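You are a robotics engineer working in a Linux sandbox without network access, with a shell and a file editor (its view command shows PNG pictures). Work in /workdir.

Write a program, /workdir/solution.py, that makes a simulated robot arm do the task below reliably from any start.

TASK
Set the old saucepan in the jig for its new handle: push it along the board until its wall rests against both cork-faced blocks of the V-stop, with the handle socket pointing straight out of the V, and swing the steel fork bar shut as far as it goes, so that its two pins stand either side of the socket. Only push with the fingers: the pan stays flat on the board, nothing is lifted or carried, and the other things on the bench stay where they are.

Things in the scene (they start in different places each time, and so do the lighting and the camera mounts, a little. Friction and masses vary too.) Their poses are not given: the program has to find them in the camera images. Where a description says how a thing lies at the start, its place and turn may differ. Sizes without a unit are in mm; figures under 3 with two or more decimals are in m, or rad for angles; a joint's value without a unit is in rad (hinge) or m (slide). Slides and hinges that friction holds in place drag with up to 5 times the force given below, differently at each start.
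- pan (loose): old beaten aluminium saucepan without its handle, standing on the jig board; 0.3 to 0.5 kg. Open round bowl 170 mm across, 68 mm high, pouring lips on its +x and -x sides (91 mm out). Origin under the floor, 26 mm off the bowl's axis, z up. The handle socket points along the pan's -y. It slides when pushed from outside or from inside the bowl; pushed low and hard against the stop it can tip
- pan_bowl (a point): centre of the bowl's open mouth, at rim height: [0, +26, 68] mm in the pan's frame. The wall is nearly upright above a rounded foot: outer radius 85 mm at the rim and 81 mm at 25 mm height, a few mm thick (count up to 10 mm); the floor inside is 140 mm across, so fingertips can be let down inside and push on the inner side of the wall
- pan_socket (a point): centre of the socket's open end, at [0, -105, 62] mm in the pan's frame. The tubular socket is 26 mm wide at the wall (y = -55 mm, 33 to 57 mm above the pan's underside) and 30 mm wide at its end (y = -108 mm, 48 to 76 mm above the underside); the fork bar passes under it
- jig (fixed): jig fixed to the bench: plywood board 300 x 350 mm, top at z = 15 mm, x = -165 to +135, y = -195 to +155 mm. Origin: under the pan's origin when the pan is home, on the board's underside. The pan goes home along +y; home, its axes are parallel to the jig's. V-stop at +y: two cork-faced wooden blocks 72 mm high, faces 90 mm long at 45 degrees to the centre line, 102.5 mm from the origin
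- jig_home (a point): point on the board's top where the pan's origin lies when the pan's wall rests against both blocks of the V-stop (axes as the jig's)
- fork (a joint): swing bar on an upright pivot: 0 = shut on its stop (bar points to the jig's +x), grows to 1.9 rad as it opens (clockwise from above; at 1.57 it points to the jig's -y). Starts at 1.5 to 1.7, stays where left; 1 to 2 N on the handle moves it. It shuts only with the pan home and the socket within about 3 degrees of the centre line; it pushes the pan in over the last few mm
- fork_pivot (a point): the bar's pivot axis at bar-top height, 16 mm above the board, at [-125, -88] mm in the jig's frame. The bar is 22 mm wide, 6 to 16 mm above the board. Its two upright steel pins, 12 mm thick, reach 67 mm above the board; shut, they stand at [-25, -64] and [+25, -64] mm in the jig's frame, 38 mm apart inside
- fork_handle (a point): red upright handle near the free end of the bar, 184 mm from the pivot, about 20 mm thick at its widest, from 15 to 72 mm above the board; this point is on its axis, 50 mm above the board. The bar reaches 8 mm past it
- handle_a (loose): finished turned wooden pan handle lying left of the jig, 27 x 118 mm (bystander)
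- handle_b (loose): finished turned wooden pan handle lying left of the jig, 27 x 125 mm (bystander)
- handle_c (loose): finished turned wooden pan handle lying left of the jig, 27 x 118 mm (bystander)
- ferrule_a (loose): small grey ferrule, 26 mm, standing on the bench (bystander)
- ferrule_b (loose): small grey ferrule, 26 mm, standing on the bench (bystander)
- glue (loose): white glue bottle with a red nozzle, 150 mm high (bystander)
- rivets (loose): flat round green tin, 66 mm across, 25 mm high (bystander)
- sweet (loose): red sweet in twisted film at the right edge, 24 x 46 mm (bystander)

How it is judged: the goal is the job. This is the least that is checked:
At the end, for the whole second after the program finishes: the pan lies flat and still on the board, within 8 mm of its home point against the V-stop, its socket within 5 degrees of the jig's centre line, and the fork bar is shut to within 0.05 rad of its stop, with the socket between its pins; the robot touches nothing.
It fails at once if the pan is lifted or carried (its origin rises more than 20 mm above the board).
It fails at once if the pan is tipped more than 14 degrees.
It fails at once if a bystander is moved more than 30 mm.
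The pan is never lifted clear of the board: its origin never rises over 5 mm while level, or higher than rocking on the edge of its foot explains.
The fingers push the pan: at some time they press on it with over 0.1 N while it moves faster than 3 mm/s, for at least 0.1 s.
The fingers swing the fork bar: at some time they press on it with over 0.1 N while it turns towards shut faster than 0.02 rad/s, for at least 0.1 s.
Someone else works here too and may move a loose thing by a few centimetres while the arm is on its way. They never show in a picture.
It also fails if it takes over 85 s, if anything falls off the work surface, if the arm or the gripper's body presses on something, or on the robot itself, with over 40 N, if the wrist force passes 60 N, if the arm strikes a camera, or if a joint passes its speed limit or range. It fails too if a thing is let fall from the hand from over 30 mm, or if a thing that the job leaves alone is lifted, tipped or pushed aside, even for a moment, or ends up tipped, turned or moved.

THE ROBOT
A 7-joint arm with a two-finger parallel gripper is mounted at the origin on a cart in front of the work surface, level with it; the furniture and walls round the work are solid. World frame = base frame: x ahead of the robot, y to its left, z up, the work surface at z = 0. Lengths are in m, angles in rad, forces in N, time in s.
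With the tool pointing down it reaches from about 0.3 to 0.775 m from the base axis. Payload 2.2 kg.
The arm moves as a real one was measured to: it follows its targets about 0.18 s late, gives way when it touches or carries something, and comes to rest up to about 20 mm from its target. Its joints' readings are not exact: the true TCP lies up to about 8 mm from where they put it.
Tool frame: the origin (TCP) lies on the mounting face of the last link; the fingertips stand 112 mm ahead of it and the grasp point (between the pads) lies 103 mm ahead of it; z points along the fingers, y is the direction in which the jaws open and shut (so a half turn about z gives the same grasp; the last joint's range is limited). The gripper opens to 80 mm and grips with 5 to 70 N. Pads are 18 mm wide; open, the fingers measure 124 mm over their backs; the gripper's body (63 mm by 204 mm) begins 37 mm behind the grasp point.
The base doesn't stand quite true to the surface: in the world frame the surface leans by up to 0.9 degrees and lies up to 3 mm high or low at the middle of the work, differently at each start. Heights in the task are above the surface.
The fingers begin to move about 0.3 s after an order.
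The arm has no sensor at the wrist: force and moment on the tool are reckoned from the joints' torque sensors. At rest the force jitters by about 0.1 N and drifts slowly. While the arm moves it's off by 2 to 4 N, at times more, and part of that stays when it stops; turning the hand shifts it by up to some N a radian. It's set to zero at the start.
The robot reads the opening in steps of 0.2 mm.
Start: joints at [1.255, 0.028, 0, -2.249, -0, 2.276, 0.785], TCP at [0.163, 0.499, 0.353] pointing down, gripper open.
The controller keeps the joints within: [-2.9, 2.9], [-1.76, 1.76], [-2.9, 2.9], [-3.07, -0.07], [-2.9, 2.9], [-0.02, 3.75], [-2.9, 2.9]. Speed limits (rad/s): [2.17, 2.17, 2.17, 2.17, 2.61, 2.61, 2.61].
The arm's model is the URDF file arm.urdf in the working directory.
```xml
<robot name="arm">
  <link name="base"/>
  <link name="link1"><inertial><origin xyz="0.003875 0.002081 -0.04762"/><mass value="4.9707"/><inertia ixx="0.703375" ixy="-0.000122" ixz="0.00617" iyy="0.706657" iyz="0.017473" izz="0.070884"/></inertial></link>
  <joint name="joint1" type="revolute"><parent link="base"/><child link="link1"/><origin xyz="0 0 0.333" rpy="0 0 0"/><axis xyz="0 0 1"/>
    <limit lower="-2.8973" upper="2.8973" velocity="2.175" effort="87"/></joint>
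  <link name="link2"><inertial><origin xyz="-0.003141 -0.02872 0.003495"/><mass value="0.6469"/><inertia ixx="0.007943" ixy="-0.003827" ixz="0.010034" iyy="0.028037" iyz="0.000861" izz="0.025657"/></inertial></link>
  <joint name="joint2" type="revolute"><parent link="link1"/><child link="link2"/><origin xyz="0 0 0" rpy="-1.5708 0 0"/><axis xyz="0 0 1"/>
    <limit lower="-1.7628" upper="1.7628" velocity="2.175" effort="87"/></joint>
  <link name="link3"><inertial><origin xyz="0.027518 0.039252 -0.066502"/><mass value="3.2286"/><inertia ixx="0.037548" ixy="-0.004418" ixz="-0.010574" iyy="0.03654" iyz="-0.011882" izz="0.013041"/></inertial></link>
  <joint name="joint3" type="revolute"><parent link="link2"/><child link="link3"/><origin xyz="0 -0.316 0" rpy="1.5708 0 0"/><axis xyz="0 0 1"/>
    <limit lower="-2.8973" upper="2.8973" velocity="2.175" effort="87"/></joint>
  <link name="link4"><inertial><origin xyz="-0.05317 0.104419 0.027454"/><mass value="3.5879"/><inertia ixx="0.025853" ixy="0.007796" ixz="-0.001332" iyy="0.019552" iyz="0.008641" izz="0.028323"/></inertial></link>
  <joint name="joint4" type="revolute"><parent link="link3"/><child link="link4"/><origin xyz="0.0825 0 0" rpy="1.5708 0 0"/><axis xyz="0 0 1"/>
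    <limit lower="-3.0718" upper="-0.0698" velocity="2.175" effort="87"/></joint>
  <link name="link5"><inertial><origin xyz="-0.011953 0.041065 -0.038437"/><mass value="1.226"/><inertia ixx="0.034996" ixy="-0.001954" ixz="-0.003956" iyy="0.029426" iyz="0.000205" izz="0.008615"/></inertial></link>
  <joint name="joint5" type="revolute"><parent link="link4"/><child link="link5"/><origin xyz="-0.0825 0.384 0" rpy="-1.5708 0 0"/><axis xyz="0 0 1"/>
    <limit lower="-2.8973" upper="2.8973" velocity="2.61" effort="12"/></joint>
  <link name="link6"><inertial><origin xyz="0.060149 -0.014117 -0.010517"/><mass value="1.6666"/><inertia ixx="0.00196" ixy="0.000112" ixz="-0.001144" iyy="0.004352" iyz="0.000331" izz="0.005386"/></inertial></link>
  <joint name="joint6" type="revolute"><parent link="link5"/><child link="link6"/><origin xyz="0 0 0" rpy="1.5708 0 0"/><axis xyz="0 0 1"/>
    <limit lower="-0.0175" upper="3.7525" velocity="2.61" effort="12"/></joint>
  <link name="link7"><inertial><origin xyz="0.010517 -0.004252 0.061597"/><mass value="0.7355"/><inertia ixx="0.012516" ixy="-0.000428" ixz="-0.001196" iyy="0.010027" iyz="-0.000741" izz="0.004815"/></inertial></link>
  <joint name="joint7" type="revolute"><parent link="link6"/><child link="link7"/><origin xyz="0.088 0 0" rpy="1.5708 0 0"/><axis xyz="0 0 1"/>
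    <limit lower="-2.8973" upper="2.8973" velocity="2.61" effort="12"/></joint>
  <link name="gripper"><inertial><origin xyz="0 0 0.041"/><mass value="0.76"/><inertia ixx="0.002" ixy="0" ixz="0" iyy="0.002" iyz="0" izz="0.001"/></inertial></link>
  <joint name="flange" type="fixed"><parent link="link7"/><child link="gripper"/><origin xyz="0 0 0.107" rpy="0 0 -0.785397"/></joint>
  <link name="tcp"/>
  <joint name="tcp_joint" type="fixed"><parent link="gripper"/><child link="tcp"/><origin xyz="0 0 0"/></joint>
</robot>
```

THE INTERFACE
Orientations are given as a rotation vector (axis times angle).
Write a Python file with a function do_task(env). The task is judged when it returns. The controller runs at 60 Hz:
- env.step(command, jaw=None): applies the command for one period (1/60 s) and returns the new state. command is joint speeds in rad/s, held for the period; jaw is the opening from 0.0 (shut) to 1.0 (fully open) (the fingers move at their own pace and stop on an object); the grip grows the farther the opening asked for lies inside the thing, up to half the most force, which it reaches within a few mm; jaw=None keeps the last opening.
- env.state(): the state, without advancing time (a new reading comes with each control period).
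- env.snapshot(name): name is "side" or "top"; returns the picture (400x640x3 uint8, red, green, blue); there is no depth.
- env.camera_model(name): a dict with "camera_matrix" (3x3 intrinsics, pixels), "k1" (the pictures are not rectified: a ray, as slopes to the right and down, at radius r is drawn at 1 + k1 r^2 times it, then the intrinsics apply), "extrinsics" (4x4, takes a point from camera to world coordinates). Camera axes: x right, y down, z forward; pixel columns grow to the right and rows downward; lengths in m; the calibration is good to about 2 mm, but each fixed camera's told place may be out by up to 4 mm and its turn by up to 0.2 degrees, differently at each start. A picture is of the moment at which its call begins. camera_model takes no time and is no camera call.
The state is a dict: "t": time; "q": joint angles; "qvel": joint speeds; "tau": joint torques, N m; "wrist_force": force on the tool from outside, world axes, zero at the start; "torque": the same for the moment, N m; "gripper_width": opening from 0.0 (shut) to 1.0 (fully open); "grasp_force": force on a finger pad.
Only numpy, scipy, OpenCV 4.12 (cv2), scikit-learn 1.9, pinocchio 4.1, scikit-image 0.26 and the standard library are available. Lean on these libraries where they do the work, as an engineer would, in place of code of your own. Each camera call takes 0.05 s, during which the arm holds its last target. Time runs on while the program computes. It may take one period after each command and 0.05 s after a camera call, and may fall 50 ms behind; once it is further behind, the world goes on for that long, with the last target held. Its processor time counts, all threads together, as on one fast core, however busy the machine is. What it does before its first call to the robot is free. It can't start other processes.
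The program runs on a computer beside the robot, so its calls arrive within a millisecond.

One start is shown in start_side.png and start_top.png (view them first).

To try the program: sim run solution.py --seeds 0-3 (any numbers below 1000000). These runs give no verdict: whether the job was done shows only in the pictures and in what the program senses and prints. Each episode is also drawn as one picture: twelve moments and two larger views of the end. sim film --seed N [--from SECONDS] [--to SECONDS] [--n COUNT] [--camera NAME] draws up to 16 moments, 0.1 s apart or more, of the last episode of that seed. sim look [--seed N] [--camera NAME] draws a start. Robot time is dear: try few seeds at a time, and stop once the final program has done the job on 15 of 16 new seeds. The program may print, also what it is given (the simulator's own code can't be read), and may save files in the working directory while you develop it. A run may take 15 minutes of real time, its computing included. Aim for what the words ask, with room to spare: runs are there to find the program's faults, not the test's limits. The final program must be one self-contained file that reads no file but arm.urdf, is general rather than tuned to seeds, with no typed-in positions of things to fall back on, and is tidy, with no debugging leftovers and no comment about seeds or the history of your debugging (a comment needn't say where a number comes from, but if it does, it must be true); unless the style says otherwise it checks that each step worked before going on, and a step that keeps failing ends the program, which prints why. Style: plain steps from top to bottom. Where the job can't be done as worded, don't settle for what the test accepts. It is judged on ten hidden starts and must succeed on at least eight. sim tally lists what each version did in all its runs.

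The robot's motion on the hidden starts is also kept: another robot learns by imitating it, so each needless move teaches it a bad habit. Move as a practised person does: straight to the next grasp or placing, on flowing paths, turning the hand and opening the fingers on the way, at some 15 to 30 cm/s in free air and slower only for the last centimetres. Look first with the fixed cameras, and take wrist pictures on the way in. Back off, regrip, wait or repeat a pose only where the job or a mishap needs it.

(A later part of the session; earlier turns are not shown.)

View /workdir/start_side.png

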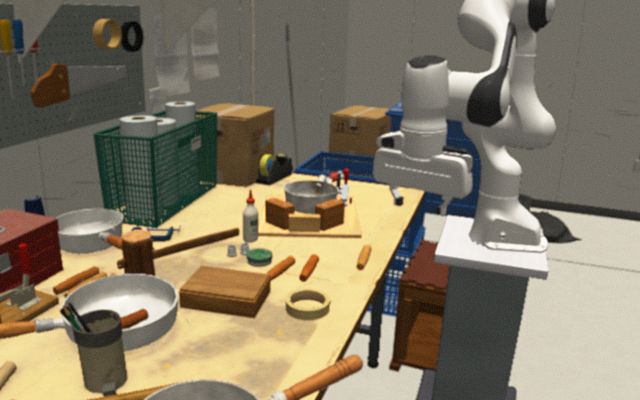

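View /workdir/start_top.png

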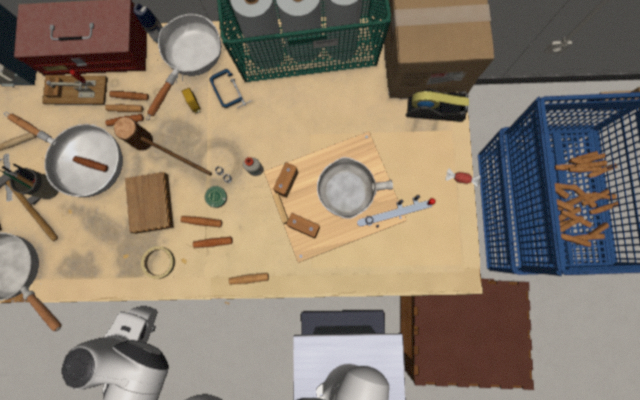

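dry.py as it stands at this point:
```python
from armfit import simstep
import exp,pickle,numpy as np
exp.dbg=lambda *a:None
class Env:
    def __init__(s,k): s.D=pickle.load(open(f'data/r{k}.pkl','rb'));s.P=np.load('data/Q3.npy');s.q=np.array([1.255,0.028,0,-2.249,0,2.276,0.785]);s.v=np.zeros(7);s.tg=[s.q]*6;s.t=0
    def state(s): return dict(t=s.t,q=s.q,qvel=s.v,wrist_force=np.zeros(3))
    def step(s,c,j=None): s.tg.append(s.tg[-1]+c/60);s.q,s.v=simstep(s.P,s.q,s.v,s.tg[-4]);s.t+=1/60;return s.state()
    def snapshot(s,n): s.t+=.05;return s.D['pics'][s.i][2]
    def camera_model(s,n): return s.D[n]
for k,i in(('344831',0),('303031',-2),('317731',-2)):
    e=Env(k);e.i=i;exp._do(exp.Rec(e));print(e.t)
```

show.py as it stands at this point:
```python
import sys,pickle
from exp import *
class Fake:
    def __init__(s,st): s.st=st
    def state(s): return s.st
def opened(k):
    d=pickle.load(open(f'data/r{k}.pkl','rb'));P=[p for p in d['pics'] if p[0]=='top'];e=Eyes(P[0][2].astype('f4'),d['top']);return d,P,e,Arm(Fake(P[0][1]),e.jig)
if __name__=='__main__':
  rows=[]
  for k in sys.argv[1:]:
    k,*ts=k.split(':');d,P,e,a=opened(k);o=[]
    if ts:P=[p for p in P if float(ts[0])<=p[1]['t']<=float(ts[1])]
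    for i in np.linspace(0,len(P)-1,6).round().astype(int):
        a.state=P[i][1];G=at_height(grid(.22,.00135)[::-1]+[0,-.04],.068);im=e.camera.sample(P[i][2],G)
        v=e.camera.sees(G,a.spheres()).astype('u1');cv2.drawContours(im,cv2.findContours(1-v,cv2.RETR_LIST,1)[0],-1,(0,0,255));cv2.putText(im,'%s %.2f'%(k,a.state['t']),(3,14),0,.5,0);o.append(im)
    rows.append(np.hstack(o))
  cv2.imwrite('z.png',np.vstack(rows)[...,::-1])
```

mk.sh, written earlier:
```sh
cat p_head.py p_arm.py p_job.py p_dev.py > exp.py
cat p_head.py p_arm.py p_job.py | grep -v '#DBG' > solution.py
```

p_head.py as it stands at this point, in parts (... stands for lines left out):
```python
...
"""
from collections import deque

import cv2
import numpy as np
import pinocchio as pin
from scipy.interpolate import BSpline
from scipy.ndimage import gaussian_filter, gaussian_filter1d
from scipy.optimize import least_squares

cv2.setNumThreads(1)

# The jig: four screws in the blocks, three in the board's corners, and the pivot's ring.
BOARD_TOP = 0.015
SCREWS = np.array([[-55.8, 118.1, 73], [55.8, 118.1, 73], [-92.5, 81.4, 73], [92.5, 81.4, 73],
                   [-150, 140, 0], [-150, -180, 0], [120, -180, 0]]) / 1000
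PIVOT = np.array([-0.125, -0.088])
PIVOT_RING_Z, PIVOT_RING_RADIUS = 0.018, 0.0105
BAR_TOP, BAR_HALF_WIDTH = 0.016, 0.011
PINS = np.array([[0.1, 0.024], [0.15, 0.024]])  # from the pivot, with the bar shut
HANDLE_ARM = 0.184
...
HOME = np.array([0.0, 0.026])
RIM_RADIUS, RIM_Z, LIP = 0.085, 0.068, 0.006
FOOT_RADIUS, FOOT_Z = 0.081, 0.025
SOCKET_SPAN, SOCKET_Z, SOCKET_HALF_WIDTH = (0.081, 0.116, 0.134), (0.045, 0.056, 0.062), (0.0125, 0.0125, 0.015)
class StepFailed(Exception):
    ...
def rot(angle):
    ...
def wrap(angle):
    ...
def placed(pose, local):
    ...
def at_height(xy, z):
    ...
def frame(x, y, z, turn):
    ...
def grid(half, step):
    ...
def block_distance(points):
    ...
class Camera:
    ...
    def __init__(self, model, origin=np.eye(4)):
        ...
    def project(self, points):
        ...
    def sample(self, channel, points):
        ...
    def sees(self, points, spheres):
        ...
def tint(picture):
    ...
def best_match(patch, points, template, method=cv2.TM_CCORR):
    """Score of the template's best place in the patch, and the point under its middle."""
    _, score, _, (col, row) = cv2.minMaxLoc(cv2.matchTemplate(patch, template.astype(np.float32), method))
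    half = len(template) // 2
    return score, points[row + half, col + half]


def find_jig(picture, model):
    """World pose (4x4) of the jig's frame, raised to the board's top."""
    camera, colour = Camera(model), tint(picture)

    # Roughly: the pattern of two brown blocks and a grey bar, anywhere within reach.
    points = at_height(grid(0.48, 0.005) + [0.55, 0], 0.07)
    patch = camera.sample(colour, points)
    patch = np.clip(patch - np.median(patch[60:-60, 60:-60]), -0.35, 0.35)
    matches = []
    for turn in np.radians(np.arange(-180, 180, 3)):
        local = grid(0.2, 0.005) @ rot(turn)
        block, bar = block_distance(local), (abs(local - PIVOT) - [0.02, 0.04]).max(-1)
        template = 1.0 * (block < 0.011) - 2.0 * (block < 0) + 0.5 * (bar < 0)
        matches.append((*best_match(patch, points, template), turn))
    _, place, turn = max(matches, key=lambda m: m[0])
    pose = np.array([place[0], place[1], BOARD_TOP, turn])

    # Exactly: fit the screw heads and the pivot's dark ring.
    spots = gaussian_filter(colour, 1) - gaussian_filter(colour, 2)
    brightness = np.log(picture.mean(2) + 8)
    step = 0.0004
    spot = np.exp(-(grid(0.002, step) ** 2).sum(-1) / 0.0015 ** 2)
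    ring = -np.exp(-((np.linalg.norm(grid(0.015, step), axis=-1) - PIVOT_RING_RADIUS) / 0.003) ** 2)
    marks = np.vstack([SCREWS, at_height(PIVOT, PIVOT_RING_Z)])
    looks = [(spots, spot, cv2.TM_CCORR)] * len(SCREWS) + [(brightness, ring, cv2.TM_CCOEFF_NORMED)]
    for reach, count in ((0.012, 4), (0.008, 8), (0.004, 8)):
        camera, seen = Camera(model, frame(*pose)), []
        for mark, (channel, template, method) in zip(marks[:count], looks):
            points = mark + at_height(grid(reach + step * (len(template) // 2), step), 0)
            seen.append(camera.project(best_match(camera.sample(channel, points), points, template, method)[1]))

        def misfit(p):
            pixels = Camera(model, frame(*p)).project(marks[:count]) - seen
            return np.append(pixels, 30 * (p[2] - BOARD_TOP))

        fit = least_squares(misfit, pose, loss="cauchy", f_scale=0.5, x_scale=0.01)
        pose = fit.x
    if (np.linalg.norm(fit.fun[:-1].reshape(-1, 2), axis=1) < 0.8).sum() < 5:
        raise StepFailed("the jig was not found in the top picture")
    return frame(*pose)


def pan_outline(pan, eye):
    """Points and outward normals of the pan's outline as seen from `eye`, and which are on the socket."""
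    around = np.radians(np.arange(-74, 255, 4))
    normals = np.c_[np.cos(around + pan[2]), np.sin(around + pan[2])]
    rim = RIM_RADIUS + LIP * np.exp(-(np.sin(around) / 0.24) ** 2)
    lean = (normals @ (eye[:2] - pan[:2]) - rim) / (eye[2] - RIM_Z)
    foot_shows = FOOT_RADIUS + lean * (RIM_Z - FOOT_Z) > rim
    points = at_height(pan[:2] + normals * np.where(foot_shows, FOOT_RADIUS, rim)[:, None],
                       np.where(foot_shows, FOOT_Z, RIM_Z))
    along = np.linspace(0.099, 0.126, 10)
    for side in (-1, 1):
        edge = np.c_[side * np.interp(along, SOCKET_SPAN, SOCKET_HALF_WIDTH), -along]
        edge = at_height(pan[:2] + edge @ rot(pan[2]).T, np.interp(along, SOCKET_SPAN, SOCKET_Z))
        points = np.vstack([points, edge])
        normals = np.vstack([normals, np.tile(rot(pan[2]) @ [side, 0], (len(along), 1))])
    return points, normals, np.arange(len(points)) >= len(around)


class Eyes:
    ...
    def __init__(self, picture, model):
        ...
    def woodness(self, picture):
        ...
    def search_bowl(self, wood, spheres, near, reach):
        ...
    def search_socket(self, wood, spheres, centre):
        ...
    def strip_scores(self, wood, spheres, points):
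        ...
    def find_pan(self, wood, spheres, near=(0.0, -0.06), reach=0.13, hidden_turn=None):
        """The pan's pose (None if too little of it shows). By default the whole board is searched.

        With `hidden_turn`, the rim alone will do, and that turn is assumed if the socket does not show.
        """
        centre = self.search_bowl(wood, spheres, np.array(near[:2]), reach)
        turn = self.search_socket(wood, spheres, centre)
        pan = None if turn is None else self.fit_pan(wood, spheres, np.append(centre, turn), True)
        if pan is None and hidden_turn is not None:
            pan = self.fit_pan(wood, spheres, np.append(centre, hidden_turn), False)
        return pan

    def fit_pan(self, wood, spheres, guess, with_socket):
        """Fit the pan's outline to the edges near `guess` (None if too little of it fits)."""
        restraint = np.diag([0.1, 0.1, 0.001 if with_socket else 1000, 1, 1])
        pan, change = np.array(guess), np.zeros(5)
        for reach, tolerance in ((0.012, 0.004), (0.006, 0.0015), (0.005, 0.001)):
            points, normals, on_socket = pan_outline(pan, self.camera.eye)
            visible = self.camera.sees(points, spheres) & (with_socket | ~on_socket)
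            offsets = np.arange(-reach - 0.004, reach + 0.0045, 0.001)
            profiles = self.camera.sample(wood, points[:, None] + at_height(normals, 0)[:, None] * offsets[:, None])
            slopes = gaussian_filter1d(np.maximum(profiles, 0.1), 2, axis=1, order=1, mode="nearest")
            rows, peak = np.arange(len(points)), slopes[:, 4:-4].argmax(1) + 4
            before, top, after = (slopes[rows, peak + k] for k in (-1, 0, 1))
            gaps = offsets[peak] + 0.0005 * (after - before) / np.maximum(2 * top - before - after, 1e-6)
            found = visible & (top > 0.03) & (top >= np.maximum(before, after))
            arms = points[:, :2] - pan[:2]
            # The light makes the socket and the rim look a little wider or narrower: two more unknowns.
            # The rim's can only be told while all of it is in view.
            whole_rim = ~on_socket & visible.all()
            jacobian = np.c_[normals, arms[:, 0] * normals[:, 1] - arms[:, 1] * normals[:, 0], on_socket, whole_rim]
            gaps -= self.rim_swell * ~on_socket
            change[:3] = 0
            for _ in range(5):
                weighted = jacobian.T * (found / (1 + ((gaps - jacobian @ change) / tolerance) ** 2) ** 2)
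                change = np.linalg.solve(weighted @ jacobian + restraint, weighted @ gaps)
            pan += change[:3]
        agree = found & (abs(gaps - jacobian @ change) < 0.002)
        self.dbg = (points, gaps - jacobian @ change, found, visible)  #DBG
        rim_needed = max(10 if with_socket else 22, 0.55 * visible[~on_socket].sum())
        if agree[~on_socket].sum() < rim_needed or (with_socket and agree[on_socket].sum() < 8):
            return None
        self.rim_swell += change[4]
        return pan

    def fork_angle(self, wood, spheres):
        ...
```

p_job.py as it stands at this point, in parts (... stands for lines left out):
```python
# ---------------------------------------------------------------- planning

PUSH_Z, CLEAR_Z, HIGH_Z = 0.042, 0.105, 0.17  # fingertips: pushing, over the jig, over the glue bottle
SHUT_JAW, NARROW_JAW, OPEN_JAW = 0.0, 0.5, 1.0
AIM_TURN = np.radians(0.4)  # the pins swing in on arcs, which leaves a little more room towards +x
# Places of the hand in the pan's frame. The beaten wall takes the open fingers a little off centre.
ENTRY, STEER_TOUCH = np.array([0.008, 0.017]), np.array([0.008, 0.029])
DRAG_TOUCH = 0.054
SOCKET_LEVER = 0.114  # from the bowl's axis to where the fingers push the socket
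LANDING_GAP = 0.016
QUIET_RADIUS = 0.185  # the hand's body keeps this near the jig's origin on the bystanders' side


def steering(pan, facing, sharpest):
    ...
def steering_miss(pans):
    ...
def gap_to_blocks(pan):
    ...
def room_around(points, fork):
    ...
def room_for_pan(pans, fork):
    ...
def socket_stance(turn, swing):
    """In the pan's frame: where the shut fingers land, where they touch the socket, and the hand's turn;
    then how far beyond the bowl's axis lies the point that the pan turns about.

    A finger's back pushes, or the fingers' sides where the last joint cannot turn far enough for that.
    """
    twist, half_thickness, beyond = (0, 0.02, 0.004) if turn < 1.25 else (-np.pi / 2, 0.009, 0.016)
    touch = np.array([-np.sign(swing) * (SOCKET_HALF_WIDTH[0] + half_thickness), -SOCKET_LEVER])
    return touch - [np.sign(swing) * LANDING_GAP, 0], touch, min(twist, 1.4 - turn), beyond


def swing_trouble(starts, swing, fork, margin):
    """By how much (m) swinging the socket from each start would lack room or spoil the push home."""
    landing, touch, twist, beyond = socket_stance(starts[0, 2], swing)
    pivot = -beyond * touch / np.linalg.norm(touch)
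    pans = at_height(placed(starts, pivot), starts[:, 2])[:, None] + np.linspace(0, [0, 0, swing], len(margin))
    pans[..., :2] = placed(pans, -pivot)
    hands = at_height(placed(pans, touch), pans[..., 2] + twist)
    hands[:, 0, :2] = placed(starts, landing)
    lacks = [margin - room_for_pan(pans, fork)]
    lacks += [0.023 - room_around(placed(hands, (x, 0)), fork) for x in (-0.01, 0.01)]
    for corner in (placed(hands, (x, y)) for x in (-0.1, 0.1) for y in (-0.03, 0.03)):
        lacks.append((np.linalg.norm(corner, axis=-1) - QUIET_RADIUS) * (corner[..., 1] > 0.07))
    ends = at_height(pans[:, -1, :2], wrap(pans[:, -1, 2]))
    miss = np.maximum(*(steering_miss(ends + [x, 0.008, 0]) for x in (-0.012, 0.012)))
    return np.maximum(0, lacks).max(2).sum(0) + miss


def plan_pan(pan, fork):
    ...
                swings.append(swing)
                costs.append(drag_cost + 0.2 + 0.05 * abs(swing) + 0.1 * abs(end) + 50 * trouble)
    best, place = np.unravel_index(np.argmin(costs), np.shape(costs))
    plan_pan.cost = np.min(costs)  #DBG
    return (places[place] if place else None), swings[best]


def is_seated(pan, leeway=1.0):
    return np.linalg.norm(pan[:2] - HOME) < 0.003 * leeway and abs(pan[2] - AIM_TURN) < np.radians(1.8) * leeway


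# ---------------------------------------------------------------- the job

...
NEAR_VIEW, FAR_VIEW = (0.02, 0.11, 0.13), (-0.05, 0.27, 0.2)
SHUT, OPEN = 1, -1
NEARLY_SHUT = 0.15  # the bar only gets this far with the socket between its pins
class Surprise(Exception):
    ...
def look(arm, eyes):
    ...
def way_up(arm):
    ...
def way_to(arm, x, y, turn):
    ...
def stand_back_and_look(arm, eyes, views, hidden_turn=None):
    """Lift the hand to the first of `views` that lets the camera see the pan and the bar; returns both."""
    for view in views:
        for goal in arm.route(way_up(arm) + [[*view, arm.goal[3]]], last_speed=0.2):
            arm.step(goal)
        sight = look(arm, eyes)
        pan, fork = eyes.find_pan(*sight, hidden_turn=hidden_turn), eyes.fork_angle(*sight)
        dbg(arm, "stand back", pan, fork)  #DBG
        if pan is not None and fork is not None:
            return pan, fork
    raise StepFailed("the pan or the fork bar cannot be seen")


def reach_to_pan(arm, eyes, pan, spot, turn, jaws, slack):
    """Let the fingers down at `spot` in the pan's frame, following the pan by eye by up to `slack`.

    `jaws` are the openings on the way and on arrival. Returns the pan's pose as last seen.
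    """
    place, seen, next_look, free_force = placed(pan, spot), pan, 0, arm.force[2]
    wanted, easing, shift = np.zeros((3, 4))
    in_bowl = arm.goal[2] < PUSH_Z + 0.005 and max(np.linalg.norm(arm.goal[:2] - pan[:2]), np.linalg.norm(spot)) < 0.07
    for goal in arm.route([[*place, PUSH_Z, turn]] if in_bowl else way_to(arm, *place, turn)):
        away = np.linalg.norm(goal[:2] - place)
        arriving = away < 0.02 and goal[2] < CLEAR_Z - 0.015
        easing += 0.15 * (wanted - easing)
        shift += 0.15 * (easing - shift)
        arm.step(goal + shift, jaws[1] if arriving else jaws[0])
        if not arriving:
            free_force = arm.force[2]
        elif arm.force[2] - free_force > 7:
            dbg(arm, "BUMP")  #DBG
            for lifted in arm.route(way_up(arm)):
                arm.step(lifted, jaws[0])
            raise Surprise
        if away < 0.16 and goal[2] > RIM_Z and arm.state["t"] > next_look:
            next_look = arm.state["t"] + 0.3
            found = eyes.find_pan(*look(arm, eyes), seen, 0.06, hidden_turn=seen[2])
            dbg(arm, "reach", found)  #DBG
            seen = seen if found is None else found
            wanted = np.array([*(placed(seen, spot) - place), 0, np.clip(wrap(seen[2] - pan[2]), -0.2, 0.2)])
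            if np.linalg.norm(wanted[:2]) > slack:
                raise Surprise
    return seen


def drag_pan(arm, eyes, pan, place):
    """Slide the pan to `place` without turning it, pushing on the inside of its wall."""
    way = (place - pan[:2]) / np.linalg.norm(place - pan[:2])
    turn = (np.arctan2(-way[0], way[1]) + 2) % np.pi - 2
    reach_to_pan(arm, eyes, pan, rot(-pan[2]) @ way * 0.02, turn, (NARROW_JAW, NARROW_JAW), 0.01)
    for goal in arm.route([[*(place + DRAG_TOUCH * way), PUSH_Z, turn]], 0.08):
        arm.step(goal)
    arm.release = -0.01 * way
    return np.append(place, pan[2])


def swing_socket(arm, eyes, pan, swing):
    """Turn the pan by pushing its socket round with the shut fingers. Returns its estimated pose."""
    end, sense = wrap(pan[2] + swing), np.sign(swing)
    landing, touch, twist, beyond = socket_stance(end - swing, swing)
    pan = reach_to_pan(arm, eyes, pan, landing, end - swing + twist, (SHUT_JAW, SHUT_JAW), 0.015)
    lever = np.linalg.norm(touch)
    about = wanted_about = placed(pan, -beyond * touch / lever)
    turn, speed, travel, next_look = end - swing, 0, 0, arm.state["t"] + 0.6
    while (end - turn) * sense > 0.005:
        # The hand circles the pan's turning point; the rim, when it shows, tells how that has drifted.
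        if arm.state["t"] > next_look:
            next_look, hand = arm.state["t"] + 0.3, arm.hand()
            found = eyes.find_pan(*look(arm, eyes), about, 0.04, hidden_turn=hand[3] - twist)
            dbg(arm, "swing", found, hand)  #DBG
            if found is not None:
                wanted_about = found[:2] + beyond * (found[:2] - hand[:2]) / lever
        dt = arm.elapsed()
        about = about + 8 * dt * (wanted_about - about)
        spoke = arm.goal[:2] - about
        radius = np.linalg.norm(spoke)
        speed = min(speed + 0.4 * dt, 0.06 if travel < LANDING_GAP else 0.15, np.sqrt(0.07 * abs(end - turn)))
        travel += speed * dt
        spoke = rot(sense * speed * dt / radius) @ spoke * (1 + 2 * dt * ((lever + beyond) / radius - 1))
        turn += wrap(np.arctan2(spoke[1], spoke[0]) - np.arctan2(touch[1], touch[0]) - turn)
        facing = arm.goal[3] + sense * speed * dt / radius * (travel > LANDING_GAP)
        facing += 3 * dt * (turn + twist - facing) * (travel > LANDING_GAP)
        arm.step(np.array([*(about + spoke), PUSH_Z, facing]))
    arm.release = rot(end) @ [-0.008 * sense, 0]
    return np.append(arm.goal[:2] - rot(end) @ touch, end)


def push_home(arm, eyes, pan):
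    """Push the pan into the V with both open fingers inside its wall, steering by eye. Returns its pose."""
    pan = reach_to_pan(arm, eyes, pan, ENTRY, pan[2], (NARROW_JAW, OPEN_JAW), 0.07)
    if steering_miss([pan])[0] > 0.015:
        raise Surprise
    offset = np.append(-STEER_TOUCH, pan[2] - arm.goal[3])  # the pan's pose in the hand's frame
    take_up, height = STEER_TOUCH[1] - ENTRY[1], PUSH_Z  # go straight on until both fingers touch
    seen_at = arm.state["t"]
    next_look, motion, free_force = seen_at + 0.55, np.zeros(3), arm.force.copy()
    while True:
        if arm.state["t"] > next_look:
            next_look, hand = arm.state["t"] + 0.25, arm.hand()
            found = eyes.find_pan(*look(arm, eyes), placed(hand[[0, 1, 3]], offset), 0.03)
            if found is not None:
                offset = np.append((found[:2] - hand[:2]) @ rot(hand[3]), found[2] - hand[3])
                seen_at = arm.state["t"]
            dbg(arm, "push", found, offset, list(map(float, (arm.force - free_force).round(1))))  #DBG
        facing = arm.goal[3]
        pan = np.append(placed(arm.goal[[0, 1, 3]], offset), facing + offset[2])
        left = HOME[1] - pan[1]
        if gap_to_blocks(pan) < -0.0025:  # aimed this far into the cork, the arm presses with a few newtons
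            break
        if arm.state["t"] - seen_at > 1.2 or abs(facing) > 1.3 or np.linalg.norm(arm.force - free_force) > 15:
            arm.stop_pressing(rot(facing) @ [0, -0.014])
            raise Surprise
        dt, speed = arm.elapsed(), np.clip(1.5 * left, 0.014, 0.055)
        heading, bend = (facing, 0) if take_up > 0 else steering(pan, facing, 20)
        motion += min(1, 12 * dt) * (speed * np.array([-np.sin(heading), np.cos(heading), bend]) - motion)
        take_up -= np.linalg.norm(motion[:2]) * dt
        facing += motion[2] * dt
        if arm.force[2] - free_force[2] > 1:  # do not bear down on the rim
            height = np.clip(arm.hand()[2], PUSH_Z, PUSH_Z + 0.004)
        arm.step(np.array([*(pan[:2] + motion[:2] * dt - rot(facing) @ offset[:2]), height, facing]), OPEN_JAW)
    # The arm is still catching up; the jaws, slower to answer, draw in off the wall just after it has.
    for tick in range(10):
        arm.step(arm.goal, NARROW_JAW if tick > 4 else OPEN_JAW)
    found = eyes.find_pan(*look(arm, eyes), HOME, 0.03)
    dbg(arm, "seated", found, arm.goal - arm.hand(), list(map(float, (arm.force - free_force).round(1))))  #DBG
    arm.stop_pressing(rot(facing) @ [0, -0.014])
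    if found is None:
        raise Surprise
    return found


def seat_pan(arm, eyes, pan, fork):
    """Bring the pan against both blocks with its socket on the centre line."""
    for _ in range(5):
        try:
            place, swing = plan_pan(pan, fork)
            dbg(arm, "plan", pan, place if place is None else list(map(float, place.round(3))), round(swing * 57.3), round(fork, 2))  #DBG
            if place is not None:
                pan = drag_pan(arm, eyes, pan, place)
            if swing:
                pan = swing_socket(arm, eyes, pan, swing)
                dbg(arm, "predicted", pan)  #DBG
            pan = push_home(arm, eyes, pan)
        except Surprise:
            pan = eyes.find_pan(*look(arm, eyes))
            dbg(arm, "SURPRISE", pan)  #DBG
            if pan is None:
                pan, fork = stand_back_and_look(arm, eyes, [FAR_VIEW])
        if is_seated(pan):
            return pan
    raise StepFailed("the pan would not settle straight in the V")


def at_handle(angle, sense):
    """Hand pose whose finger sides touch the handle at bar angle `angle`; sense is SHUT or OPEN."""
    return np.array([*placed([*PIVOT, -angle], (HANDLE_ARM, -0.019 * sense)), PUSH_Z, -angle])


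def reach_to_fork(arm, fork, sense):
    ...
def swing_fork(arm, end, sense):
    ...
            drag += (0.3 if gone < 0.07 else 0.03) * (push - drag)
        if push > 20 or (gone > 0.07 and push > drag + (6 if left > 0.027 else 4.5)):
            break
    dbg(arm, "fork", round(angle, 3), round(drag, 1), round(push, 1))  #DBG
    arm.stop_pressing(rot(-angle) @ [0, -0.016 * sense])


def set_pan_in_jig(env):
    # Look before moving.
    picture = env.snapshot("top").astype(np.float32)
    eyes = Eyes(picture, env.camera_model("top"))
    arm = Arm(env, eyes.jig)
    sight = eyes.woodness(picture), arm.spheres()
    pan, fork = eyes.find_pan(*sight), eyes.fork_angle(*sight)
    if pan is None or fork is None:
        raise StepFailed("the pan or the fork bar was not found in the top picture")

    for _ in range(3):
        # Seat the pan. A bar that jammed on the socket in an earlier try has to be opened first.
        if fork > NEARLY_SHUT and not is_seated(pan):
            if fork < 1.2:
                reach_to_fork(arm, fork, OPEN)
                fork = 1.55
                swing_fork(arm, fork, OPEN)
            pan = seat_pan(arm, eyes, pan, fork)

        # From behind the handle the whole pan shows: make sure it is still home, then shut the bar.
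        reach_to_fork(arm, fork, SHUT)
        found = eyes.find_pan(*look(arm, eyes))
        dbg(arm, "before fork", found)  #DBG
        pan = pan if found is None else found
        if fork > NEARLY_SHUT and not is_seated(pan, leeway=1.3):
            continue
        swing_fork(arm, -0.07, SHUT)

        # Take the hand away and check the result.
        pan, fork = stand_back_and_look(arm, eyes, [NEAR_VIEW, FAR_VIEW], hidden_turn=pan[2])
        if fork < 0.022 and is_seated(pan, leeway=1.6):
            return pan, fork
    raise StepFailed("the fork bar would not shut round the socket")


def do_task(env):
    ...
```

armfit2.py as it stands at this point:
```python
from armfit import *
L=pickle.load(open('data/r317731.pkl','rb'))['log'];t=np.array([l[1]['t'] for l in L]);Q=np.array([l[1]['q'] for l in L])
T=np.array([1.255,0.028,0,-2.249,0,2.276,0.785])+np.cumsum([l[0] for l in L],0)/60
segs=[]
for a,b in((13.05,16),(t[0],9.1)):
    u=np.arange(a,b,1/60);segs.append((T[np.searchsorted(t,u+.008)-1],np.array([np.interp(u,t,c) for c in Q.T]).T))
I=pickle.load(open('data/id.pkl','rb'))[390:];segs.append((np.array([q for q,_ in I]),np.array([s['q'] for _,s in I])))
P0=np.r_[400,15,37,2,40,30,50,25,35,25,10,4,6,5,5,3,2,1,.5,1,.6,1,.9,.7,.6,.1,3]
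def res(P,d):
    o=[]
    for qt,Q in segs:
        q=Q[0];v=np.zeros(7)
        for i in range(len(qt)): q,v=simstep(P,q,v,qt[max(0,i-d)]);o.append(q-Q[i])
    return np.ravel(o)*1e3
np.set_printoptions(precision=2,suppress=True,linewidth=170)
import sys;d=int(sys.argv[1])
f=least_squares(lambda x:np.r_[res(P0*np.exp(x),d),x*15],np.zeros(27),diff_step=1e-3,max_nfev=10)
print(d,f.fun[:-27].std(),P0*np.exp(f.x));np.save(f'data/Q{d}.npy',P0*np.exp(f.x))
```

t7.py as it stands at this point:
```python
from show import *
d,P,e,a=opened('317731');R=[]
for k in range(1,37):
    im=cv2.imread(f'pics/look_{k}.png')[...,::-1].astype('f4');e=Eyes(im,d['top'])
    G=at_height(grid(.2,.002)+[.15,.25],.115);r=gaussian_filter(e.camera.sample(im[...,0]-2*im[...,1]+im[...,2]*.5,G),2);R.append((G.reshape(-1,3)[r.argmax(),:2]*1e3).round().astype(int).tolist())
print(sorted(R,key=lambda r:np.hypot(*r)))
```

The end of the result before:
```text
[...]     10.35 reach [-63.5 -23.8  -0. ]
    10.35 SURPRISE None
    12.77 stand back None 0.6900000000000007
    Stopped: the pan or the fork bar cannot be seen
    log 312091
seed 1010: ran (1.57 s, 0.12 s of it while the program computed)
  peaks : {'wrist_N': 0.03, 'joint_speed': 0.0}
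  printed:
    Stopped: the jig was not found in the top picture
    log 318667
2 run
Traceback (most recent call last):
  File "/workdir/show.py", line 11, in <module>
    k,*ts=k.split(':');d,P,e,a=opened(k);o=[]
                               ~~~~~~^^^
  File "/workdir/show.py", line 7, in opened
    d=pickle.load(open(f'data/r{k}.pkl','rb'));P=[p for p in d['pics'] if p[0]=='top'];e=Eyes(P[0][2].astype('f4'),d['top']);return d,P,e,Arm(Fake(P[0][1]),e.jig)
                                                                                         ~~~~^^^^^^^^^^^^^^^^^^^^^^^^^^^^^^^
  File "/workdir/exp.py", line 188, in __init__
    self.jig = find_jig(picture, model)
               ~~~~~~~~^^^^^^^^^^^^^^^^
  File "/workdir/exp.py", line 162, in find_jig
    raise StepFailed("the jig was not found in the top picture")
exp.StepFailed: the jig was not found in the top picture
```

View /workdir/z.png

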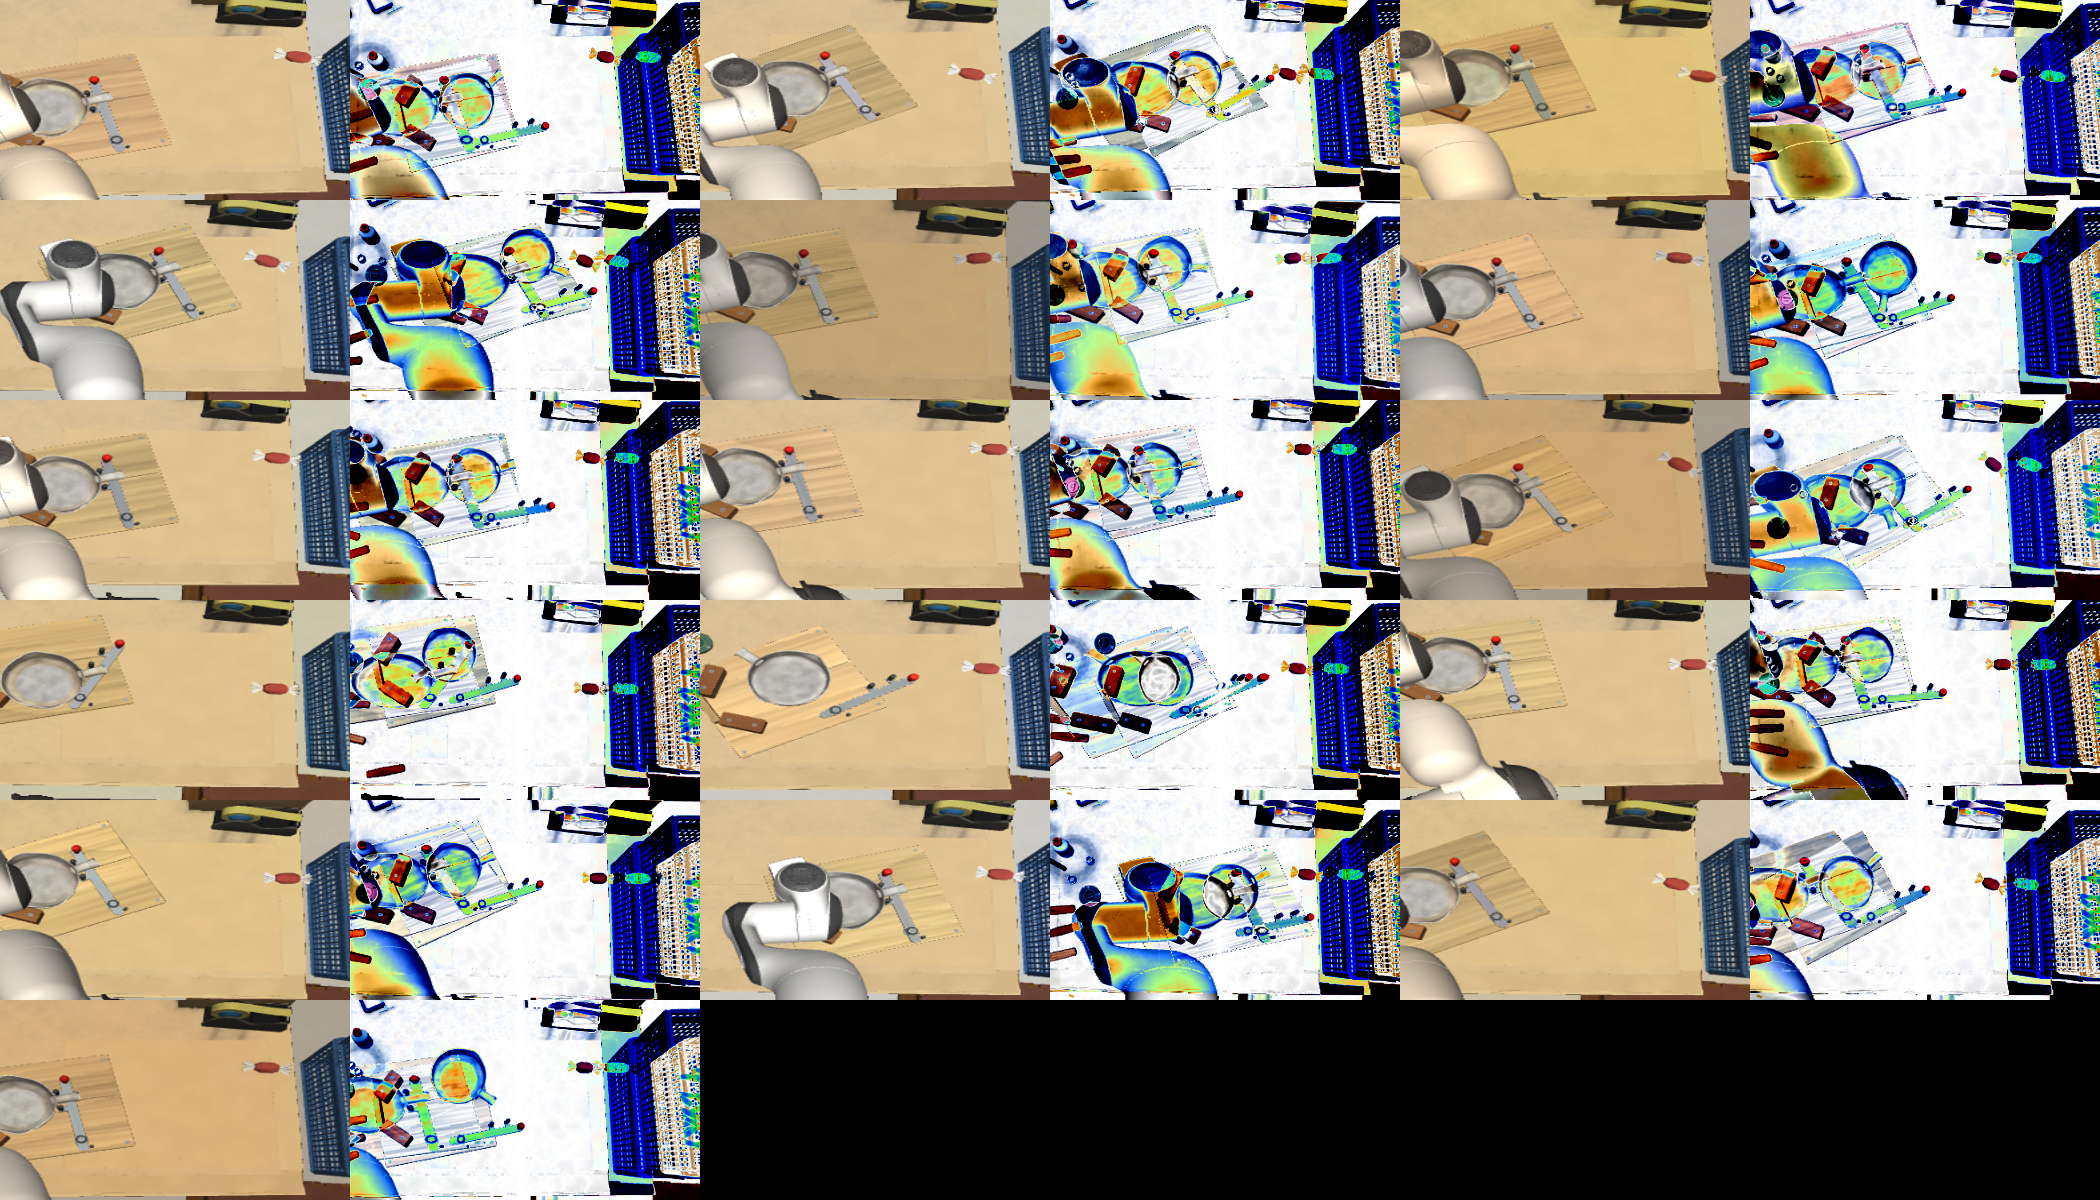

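```bash
cd /workdir; for i in $(seq 200 319); do sim look --seed $i --camera top; done | cut -d' ' -f2 > looks.txt
python - <<'E'
import pickle,numpy as np
src=open('p_head.py').read().replace("    pose = np.array([place[0]","    print(sorted([(round(m[0]),m[1][:2].round(3).tolist(),round(m[2]*57.3)) for m in matches])[::-1][:12]);cv2.imwrite('z.png',cv2.resize((patch*350+128).astype('u1'),None,fx=4,fy=4))\n    pose = np.array([place[0]").replace("        pose = fit.x","        pose = fit.x;print(pose,fit.fun.round(1))")
exec(src);d=pickle.load(open('data/r318667.pkl','rb'))
try: find_jig(d['pics'][0][2].astype('f4'),d['top'])
except Exception as e: print(e)
E
```

View /workdir/z.png

```text
[(52, [0.72, -0.265], 84), (52, [0.72, -0.27], 81), (51, [0.715, -0.265], 87), (50, [0.575, 0.105], 30), (49, [0.715, -0.265], 90), (49, [0.57, 0.105], 27), (48, [0.72, -0.275], 78), (47, [0.35, 0.21], -69), (47, [0.35, 0.205], -66), (46, [0.35, 0.2], -63), (46, [0.305, 0.28], -36), (45, [0.35, 0.215], -72)]
[ 0.72944131 -0.26769066  0.01738143  1.44938093] [-3.7 -0.4  4.4 -3.2  4.   0.3 -0.1  0.1  0.1]
[ 0.7274832  -0.25702891  0.03439116  1.46874096] [-4.1 -0.4 -0.1 -2.7  1.3  0.1 -2.2 -0.   0.2 -3.7 -0.3  0.1 -4.8  0.
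  0.2  0.7  0.6]
[ 0.72885308 -0.25677206  0.03105726  1.4832496 ] [-1.1 -1.9 -0.2 -1.3  1.4 -0.5 -1.3  0.1  0.5 -0.1 -0.   0.1 -2.4  0.6
  0.4  0.5  0.5]
the jig was not found in the top picture
```

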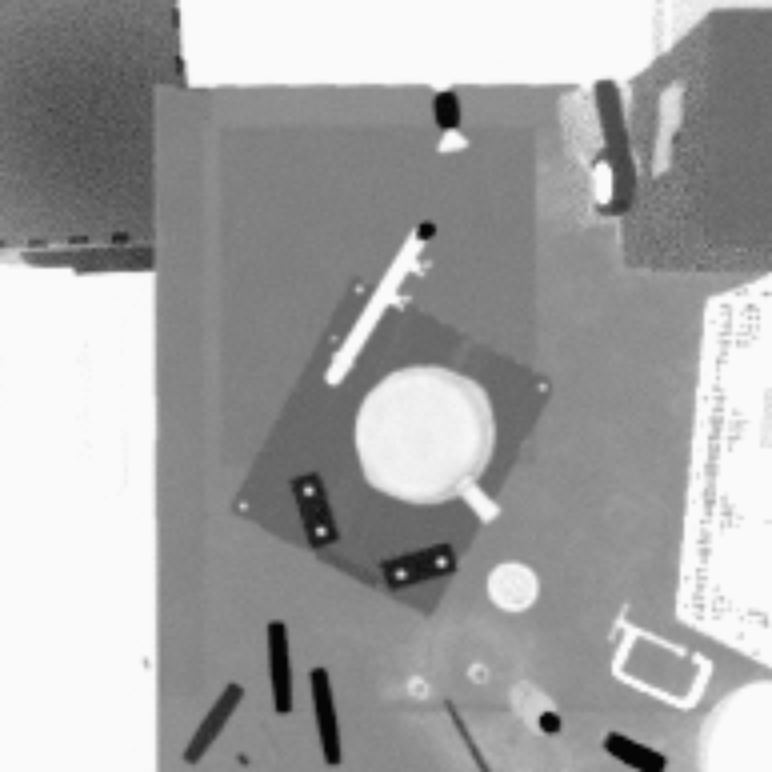

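```bash
cd /workdir; python - <<'E'
def rep(s,a,b):
    assert a in s,a
    return s.replace(a,b)
def sub(s,a,b,new):
    i=s.index(a);return s[:i]+new+s[s.index(b,i):]
s=open('p_head.py').read()
s=sub(s,"def find_jig","    spots = gaussian",'''def find_jig(picture, model):
    """World pose (4x4) of the jig's frame, raised to the board's top."""
    # Anywhere within reach, look for two brown blocks and a grey bar that all stand out from their surroundings.
    points = at_height(grid(0.48, 0.005) + [0.55, 0], 0.08)
    patch = Camera(model).sample(tint(picture), points)
    patch = np.clip(patch - np.median(patch[60:-60, 60:-60]), -0.5, 0.35)
    matches = []
    for turn in np.radians(np.arange(-180, 180, 4)):
        local = grid(0.2, 0.005) @ rot(turn)
        blocks = [np.where(side * local[..., 0] > 0, block_distance(local), 1) for side in (-1, 1)]
        bar = (abs(local - PIVOT + [0, 0.02]) - [BAR_HALF_WIDTH, 0.05]).max(-1)
        left, right = (np.clip(-contrast(patch, block), 0, None) for block in blocks)
        score = left * right * np.clip(maximum_filter(contrast(patch, bar), 7), 0, 0.2)
        x, y, _ = points[40:-40, 40:-40].reshape(-1, 3)[score.argmax()]
        matches.append((score.max(), x, y, BOARD_TOP, turn))
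    find_jig.matches = sorted(matches, reverse=True)  #DBG
    for match in sorted(matches, reverse=True)[:8]:
        pose = fit_jig(picture, model, np.array(match[1:]))
        if pose is not None:
            return frame(*pose)
    raise StepFailed("the jig was not found in the top picture")


def fit_jig(picture, model, pose):
    """Refine a rough x, y, z, turn of the jig on its screw heads and pivot ring (None if they are not there)."""
    colour = tint(picture)
''')
s=sub(s,"    if (np.linalg.norm(fit.fun","\n\ndef pan_outline",'''    fits = np.linalg.norm(fit.fun[:-1].reshape(-1, 2), axis=1) < 0.8
    return pose if fits[:4].all() and fits[4:].any() and abs(pose[2] - BOARD_TOP) < 0.02 else None
''')
s=rep(s,"def find_jig",'''def contrast(patch, distance):
    """For each place of a shape, given by its signed distance: the mean inside less the mean just outside."""
    inside, around = distance < 0, (distance >= 0) & (distance < 0.011)
    return cv2.matchTemplate(patch, (inside / inside.sum() - around / around.sum()).astype(np.float32), cv2.TM_CCORR)


def find_jig''')
s=rep(s,"gaussian_filter, gaussian_filter1d","gaussian_filter, gaussian_filter1d, maximum_filter")
open('p_head.py','w').write(s)

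s=open('p_job.py').read()
s=sub(s,"def swing_trouble","def is_seated",'''def swung(pans, touch, beyond, angles):
    """Poses of the pans when pushed at `touch` through each of `angles`, about a point `beyond` the axis."""
    pivot = -beyond * touch / np.linalg.norm(touch)
    poses = at_height(placed(pans, pivot), pans[..., 2])[..., None, :] + np.outer(angles, [0, 0, 1])
    poses[..., :2] = placed(poses, -pivot)
    return poses


def swing_trouble(starts, swing, fork, margins):
    """By how much (m) swinging the socket from each start would lack room or spoil the push home."""
    landing, touch, twist, beyond = socket_stance(starts[0, 2], swing)
    angles = np.linspace(0, swing, margins.shape[1])
    pans = swung(starts, touch, beyond, angles)
    hands = at_height(placed(pans, touch), pans[..., 2] + twist)
    hands[:, 0, :2] = placed(starts, landing)
    # The turning point varies with friction, so there must be room for some more and some less drift.
    room = np.minimum(*(room_for_pan(swung(starts, touch, beyond + d, angles), fork) for d in (-0.005, 0.005)))
    lacks = [margins - room] + [0.023 - room_around(placed(hands, (x, 0)), fork) for x in (-0.01, 0.01)]
    for corner in (placed(hands, (x, y)) for x in (-0.1, 0.1) for y in (-0.03, 0.03)):
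        lacks.append((np.linalg.norm(corner, axis=-1) - QUIET_RADIUS) * (corner[..., 1] > 0.07))
    ends = at_height(pans[:, -1, :2], wrap(pans[:, -1, 2]))
    miss = np.maximum(*(steering_miss(ends + [x, 0.008, 0]) for x in (-0.012, 0.012)))
    return np.maximum(0, lacks).max(2).sum(0) + miss


def plan_pan(pan, fork):
    """Cheapest way to ready the pan for the push home: (place to slide it to or None, swing of its socket or 0)."""
    if steering_miss([pan])[0] == 0:
        return None, 0
    places = np.vstack([pan[:2], np.mgrid[-0.012:0.065:0.012, -0.115:-0.02:0.012].reshape(2, -1).T])
    starts = at_height(places, pan[2])
    slides = np.linalg.norm(places - pan[:2], axis=1)
    margin = np.minimum(0.008, room_for_pan(pan, fork) + np.linspace(0, 0.02, 24))
    margins = np.where(slides[:, None] > 0, 0.018, margin)  # a slide ends some mm from its mark
    cramp = np.maximum(0, margin - room_for_pan(np.linspace(pan, starts, len(margin), axis=1), fork)).max(1)
    slide_cost = (0.2 + slides + 50 * cramp) * (slides > 0)
    miss = np.maximum(*(steering_miss(starts + [x, 0.004, 0]) for x in (-0.008, 0.008)))
    swings, costs = [0], [slide_cost + 50 * miss]
    for end in np.radians([-30, -20, -10, 0, 10, 20]):
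        for swing in (end - pan[2], end - pan[2] + 2 * np.pi * np.sign(pan[2])):
            if 0.3 < abs(swing) and -np.pi <= end - swing < 3.3:
                trouble = swing_trouble(at_height(places, end - swing), swing, fork, margins)
                swings.append(swing)
                costs.append(slide_cost + 0.15 + 0.05 * abs(swing) + 0.1 * abs(end) + 50 * trouble)
    best, place = np.unravel_index(np.argmin(costs), np.shape(costs))
    plan_pan.cost = np.min(costs)  #DBG
    return (places[place] if place else None), swings[best]


''')
s=rep(s,"(0, 0.02, 0.004)","(0, 0.02, 0.008)")
s=s.replace("drag_pan","slide_pan").replace("DRAG_TOUCH","SLIDE_TOUCH")
s=rep(s,'''(found[:2] - hand[:2]) / lever
        dt = arm.elapsed()
''','''(found[:2] - hand[:2]) / lever
                ahead = swung(found, touch, beyond, sense * np.linspace(0.2, np.clip(abs(end - found[2]), 0.2, 0.7), 6))
                blocked = room_for_pan(ahead, fork).min() < 0
        usual_force += 0.03 * (arm.force - usual_force)
        if blocked or np.linalg.norm(arm.force - usual_force) > 7:
            dbg(arm, "swing stopped", blocked)  #DBG
            arm.stop_pressing(rot(turn) @ [-0.008 * sense, 0])
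            raise Surprise
        dt = arm.elapsed()
''')
s=rep(s,"    while (end - turn) * sense > 0.005:","    blocked, usual_force = False, arm.force.copy()\n    while (end - turn) * sense > 0.005:")
s=s.replace("swing_socket(arm, eyes, pan, swing)","swing_socket(arm, eyes, pan, swing, fork)")
# push_home hands back the last sight's pan and fork
s=rep(s,'steering by eye. Returns its pose."""','steering by eye.\n\n    Returns the pan\'s pose and the bar\'s angle (None if hidden) as seen at the end.\n    """')
s=rep(s,"    found = eyes.find_pan(*look(arm, eyes), HOME, 0.03)\n","    sight = look(arm, eyes)\n    found = eyes.find_pan(*sight, HOME, 0.03)\n")
s=rep(s,"        raise Surprise\n    return found\n","        raise Surprise\n    return found, eyes.fork_angle(*sight)\n")
a=s.index("def seat_pan");b=s.index("def at_handle");seat=s[a:b];s=s[:a]+s[b:]
seat=rep(seat,'centre line."""\n    for _ in range(5):\n','''centre line; returns it and the bar's angle."""
    for _ in range(5):
        if fork < 1.3:  # left part shut by a jam or a knock
            reach_to_fork(arm, fork, OPEN)
            fork = 1.6
            swing_fork(arm, fork, OPEN)
''')
seat=rep(seat,"            pan = push_home(arm, eyes, pan)\n","            pan, bar = push_home(arm, eyes, pan)\n            fork = fork if bar is None else bar\n");seat=rep(seat,"return pan\n","return pan, fork\n")
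s=rep(s,"def set_pan_in_jig",seat+"def set_pan_in_jig")
s=sub(s,"        # Seat the pan. A bar","        # From behind",'''        # Seat the pan.
        if fork > NEARLY_SHUT and not is_seated(pan):
            pan, fork = seat_pan(arm, eyes, pan, fork)

''')
open('p_job.py','w').write(s)
E
sh mk.sh; python dry.py
cat > t9.py <<'E'
from show import *
import time,exp
m=pickle.load(open('data/r317731.pkl','rb'))['top'];m['extrinsics'][2,3]=1.385;NO=np.zeros((0,4));ratio=[];n=[0,0,0]
for f in [f'pics/look_{k}.png' for k in range(1,37)]+open('looks.txt').read().split():
    im=cv2.imread(f)[...,::-1].astype('f4');k=int(f.split('_')[-1][:-4]);sd=k+7 if k<37 else k+163
    try: t=time.time();e=Eyes(im,m);t=time.time()-t
    except StepFailed as x: print(sd,x);continue
    M=np.array(find_jig.matches);ratio.append(M[np.linalg.norm(M[:,1:3]-e.jig[:2,3],axis=1)>.04,0].max()/M[0,0])
    w=e.woodness(im);p=e.find_pan(w,NO);fk=e.fork_angle(w,NO)
    if p is None or fk is None or not 1.47<fk<1.73: print(sd,'BAD',p,fk);continue
    a,b=plan_pan(p,fk);n[2 if a is not None else int(b!=0)]+=1
    if a is not None or b:
        st=np.r_[p[:2] if a is None else a,wrap(p[2]+b)-b];_,tc,_,by=socket_stance(st[2],b or 1)
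        print(sd,(p*[1e3,1e3,57.3]).round(),round(fk,2),a,round(b*57.3),round(plan_pan.cost,2),'room',round(room_for_pan(swung(st,tc,by,np.linspace(0,b,40)),fk).min()*1e3))
print(max(ratio),n,t)
E
python t9.py
```

```text
Stopped: the pan would not settle straight in the V
15.116666666666976
Stopped: the fork bar would not shut round the socket
26.733333333333103
Stopped: the pan or the fork bar was not found in the top picture
0.05
9 [ -2. -84. 174.] 1.51 None -174 0.3 room 26
12 the jig was not found in the top picture
18 [ 36. -49. -84.] 1.6 None 84 0.22 room 29
19 [ 57. -61. -40.] 1.57 None 40 0.19 room 23
20 [ 21. -73. 125.] 1.64 [ 0.012 -0.079] -125 0.47 room 38
22 the jig was not found in the top picture
27 the jig was not found in the top picture
31 BAD [ 0.00362016 -0.07142739 -0.05224245] 1.7300000000000018
33 [  7. -41.  93.] 1.54 None -93 0.23 room 28
34 [   2.  -50. -171.] 1.61 [ 0.    -0.079] -189 0.54 room 20
35 [  3. -63.  82.] 1.67 None -82 0.22 room 24
37 [  -1.  -65. -123.] 1.54 [ 0.024 -0.055] 123 0.48 room 26
38 [ 10. -55. 107.] 1.59 [ 0.012 -0.067] -107 0.46 room 35
200 [  11.  -71. -177.] 1.52 [ 0.    -0.079] -173 0.53 room 21
201 the jig was not found in the top picture
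202 [ 30. -40.  51.] 1.54 None -51 0.19 room 24
206 the jig was not found in the top picture
211 the jig was not found in the top picture
213 [ -2. -33. -40.] 1.56 None 40 0.18 room 32
214 [ 32. -86. -75.] 1.6 None 75 0.22 room 27
216 [  13.  -93. -159.] 1.51 [ 0.048 -0.079] 159 0.53 room 26
217 [   5.  -90. -126.] 1.7 [ 0.024 -0.079] 126 0.48 room 28
220 [   3.  -61. -103.] 1.68 None 103 0.24 room 25
223 the jig was not found in the top picture
225 [  3. -80. 118.] 1.57 None -118 0.25 room 27
230 [  20.  -89. -137.] 1.57 [ 0.036 -0.079] 137 0.49 room 24
236 [  30. -136.  -89.] 1.55 [ 0.048 -0.115] 89 0.46 room 20
241 [ 23. -57. -76.] 1.58 None 76 0.22 room 37
243 BAD None None
244 the jig was not found in the top picture
252 [ 17. -90. 179.] 1.52 None -179 0.31 room 24
255 [ 24. -52. 128.] 1.55 [ 0.012 -0.079] -128 0.49 room 37
257 the jig was not found in the top picture
259 [ 27. -87. -80.] 1.61 None 80 0.22 room 23
265 [  8. -34.  86.] 1.55 None -86 0.22 room 29
266 [ 11. -74.  88.] 1.59 None -88 0.23 room 32
272 [  7. -77. -50.] 1.64 None 50 0.19 room 19
274 the jig was not found in the top picture
282 [  29. -107.  -86.] 1.66 None 86 0.23 room 18
284 [ -7. -43. 110.] 1.7 [ 0.    -0.079] -110 0.48 room 23
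285 [  53. -102.  -65.] 1.63 None 65 0.21 room 26
286 [  13.  -67. -180.] 1.65 None 180 0.51 room 17
287 [ 31. -60. -48.] 1.51 None 48 0.19 room 37
289 [ -5. -40. -81.] 1.54 [ 0.    -0.043] 81 0.43 room 29
300 [  3. -42.  87.] 1.6 None -87 0.23 room 25
305 [-14. -54. -71.] 1.53 None 71 0.21 room 12
310 [  -3.  -86. -171.] 1.56 [ 0.06  -0.103] 171 0.56 room 25
311 the jig was not found in the top picture
315 [  18.  -62. -174.] 1.59 [ 0.    -0.079] -186 0.54 room 21
316 [-21. -45. 102.] 1.57 None -82 0.42 room 7
318 the jig was not found in the top picture
1.0 [105, 23, 14] 0.19377756118774414
```

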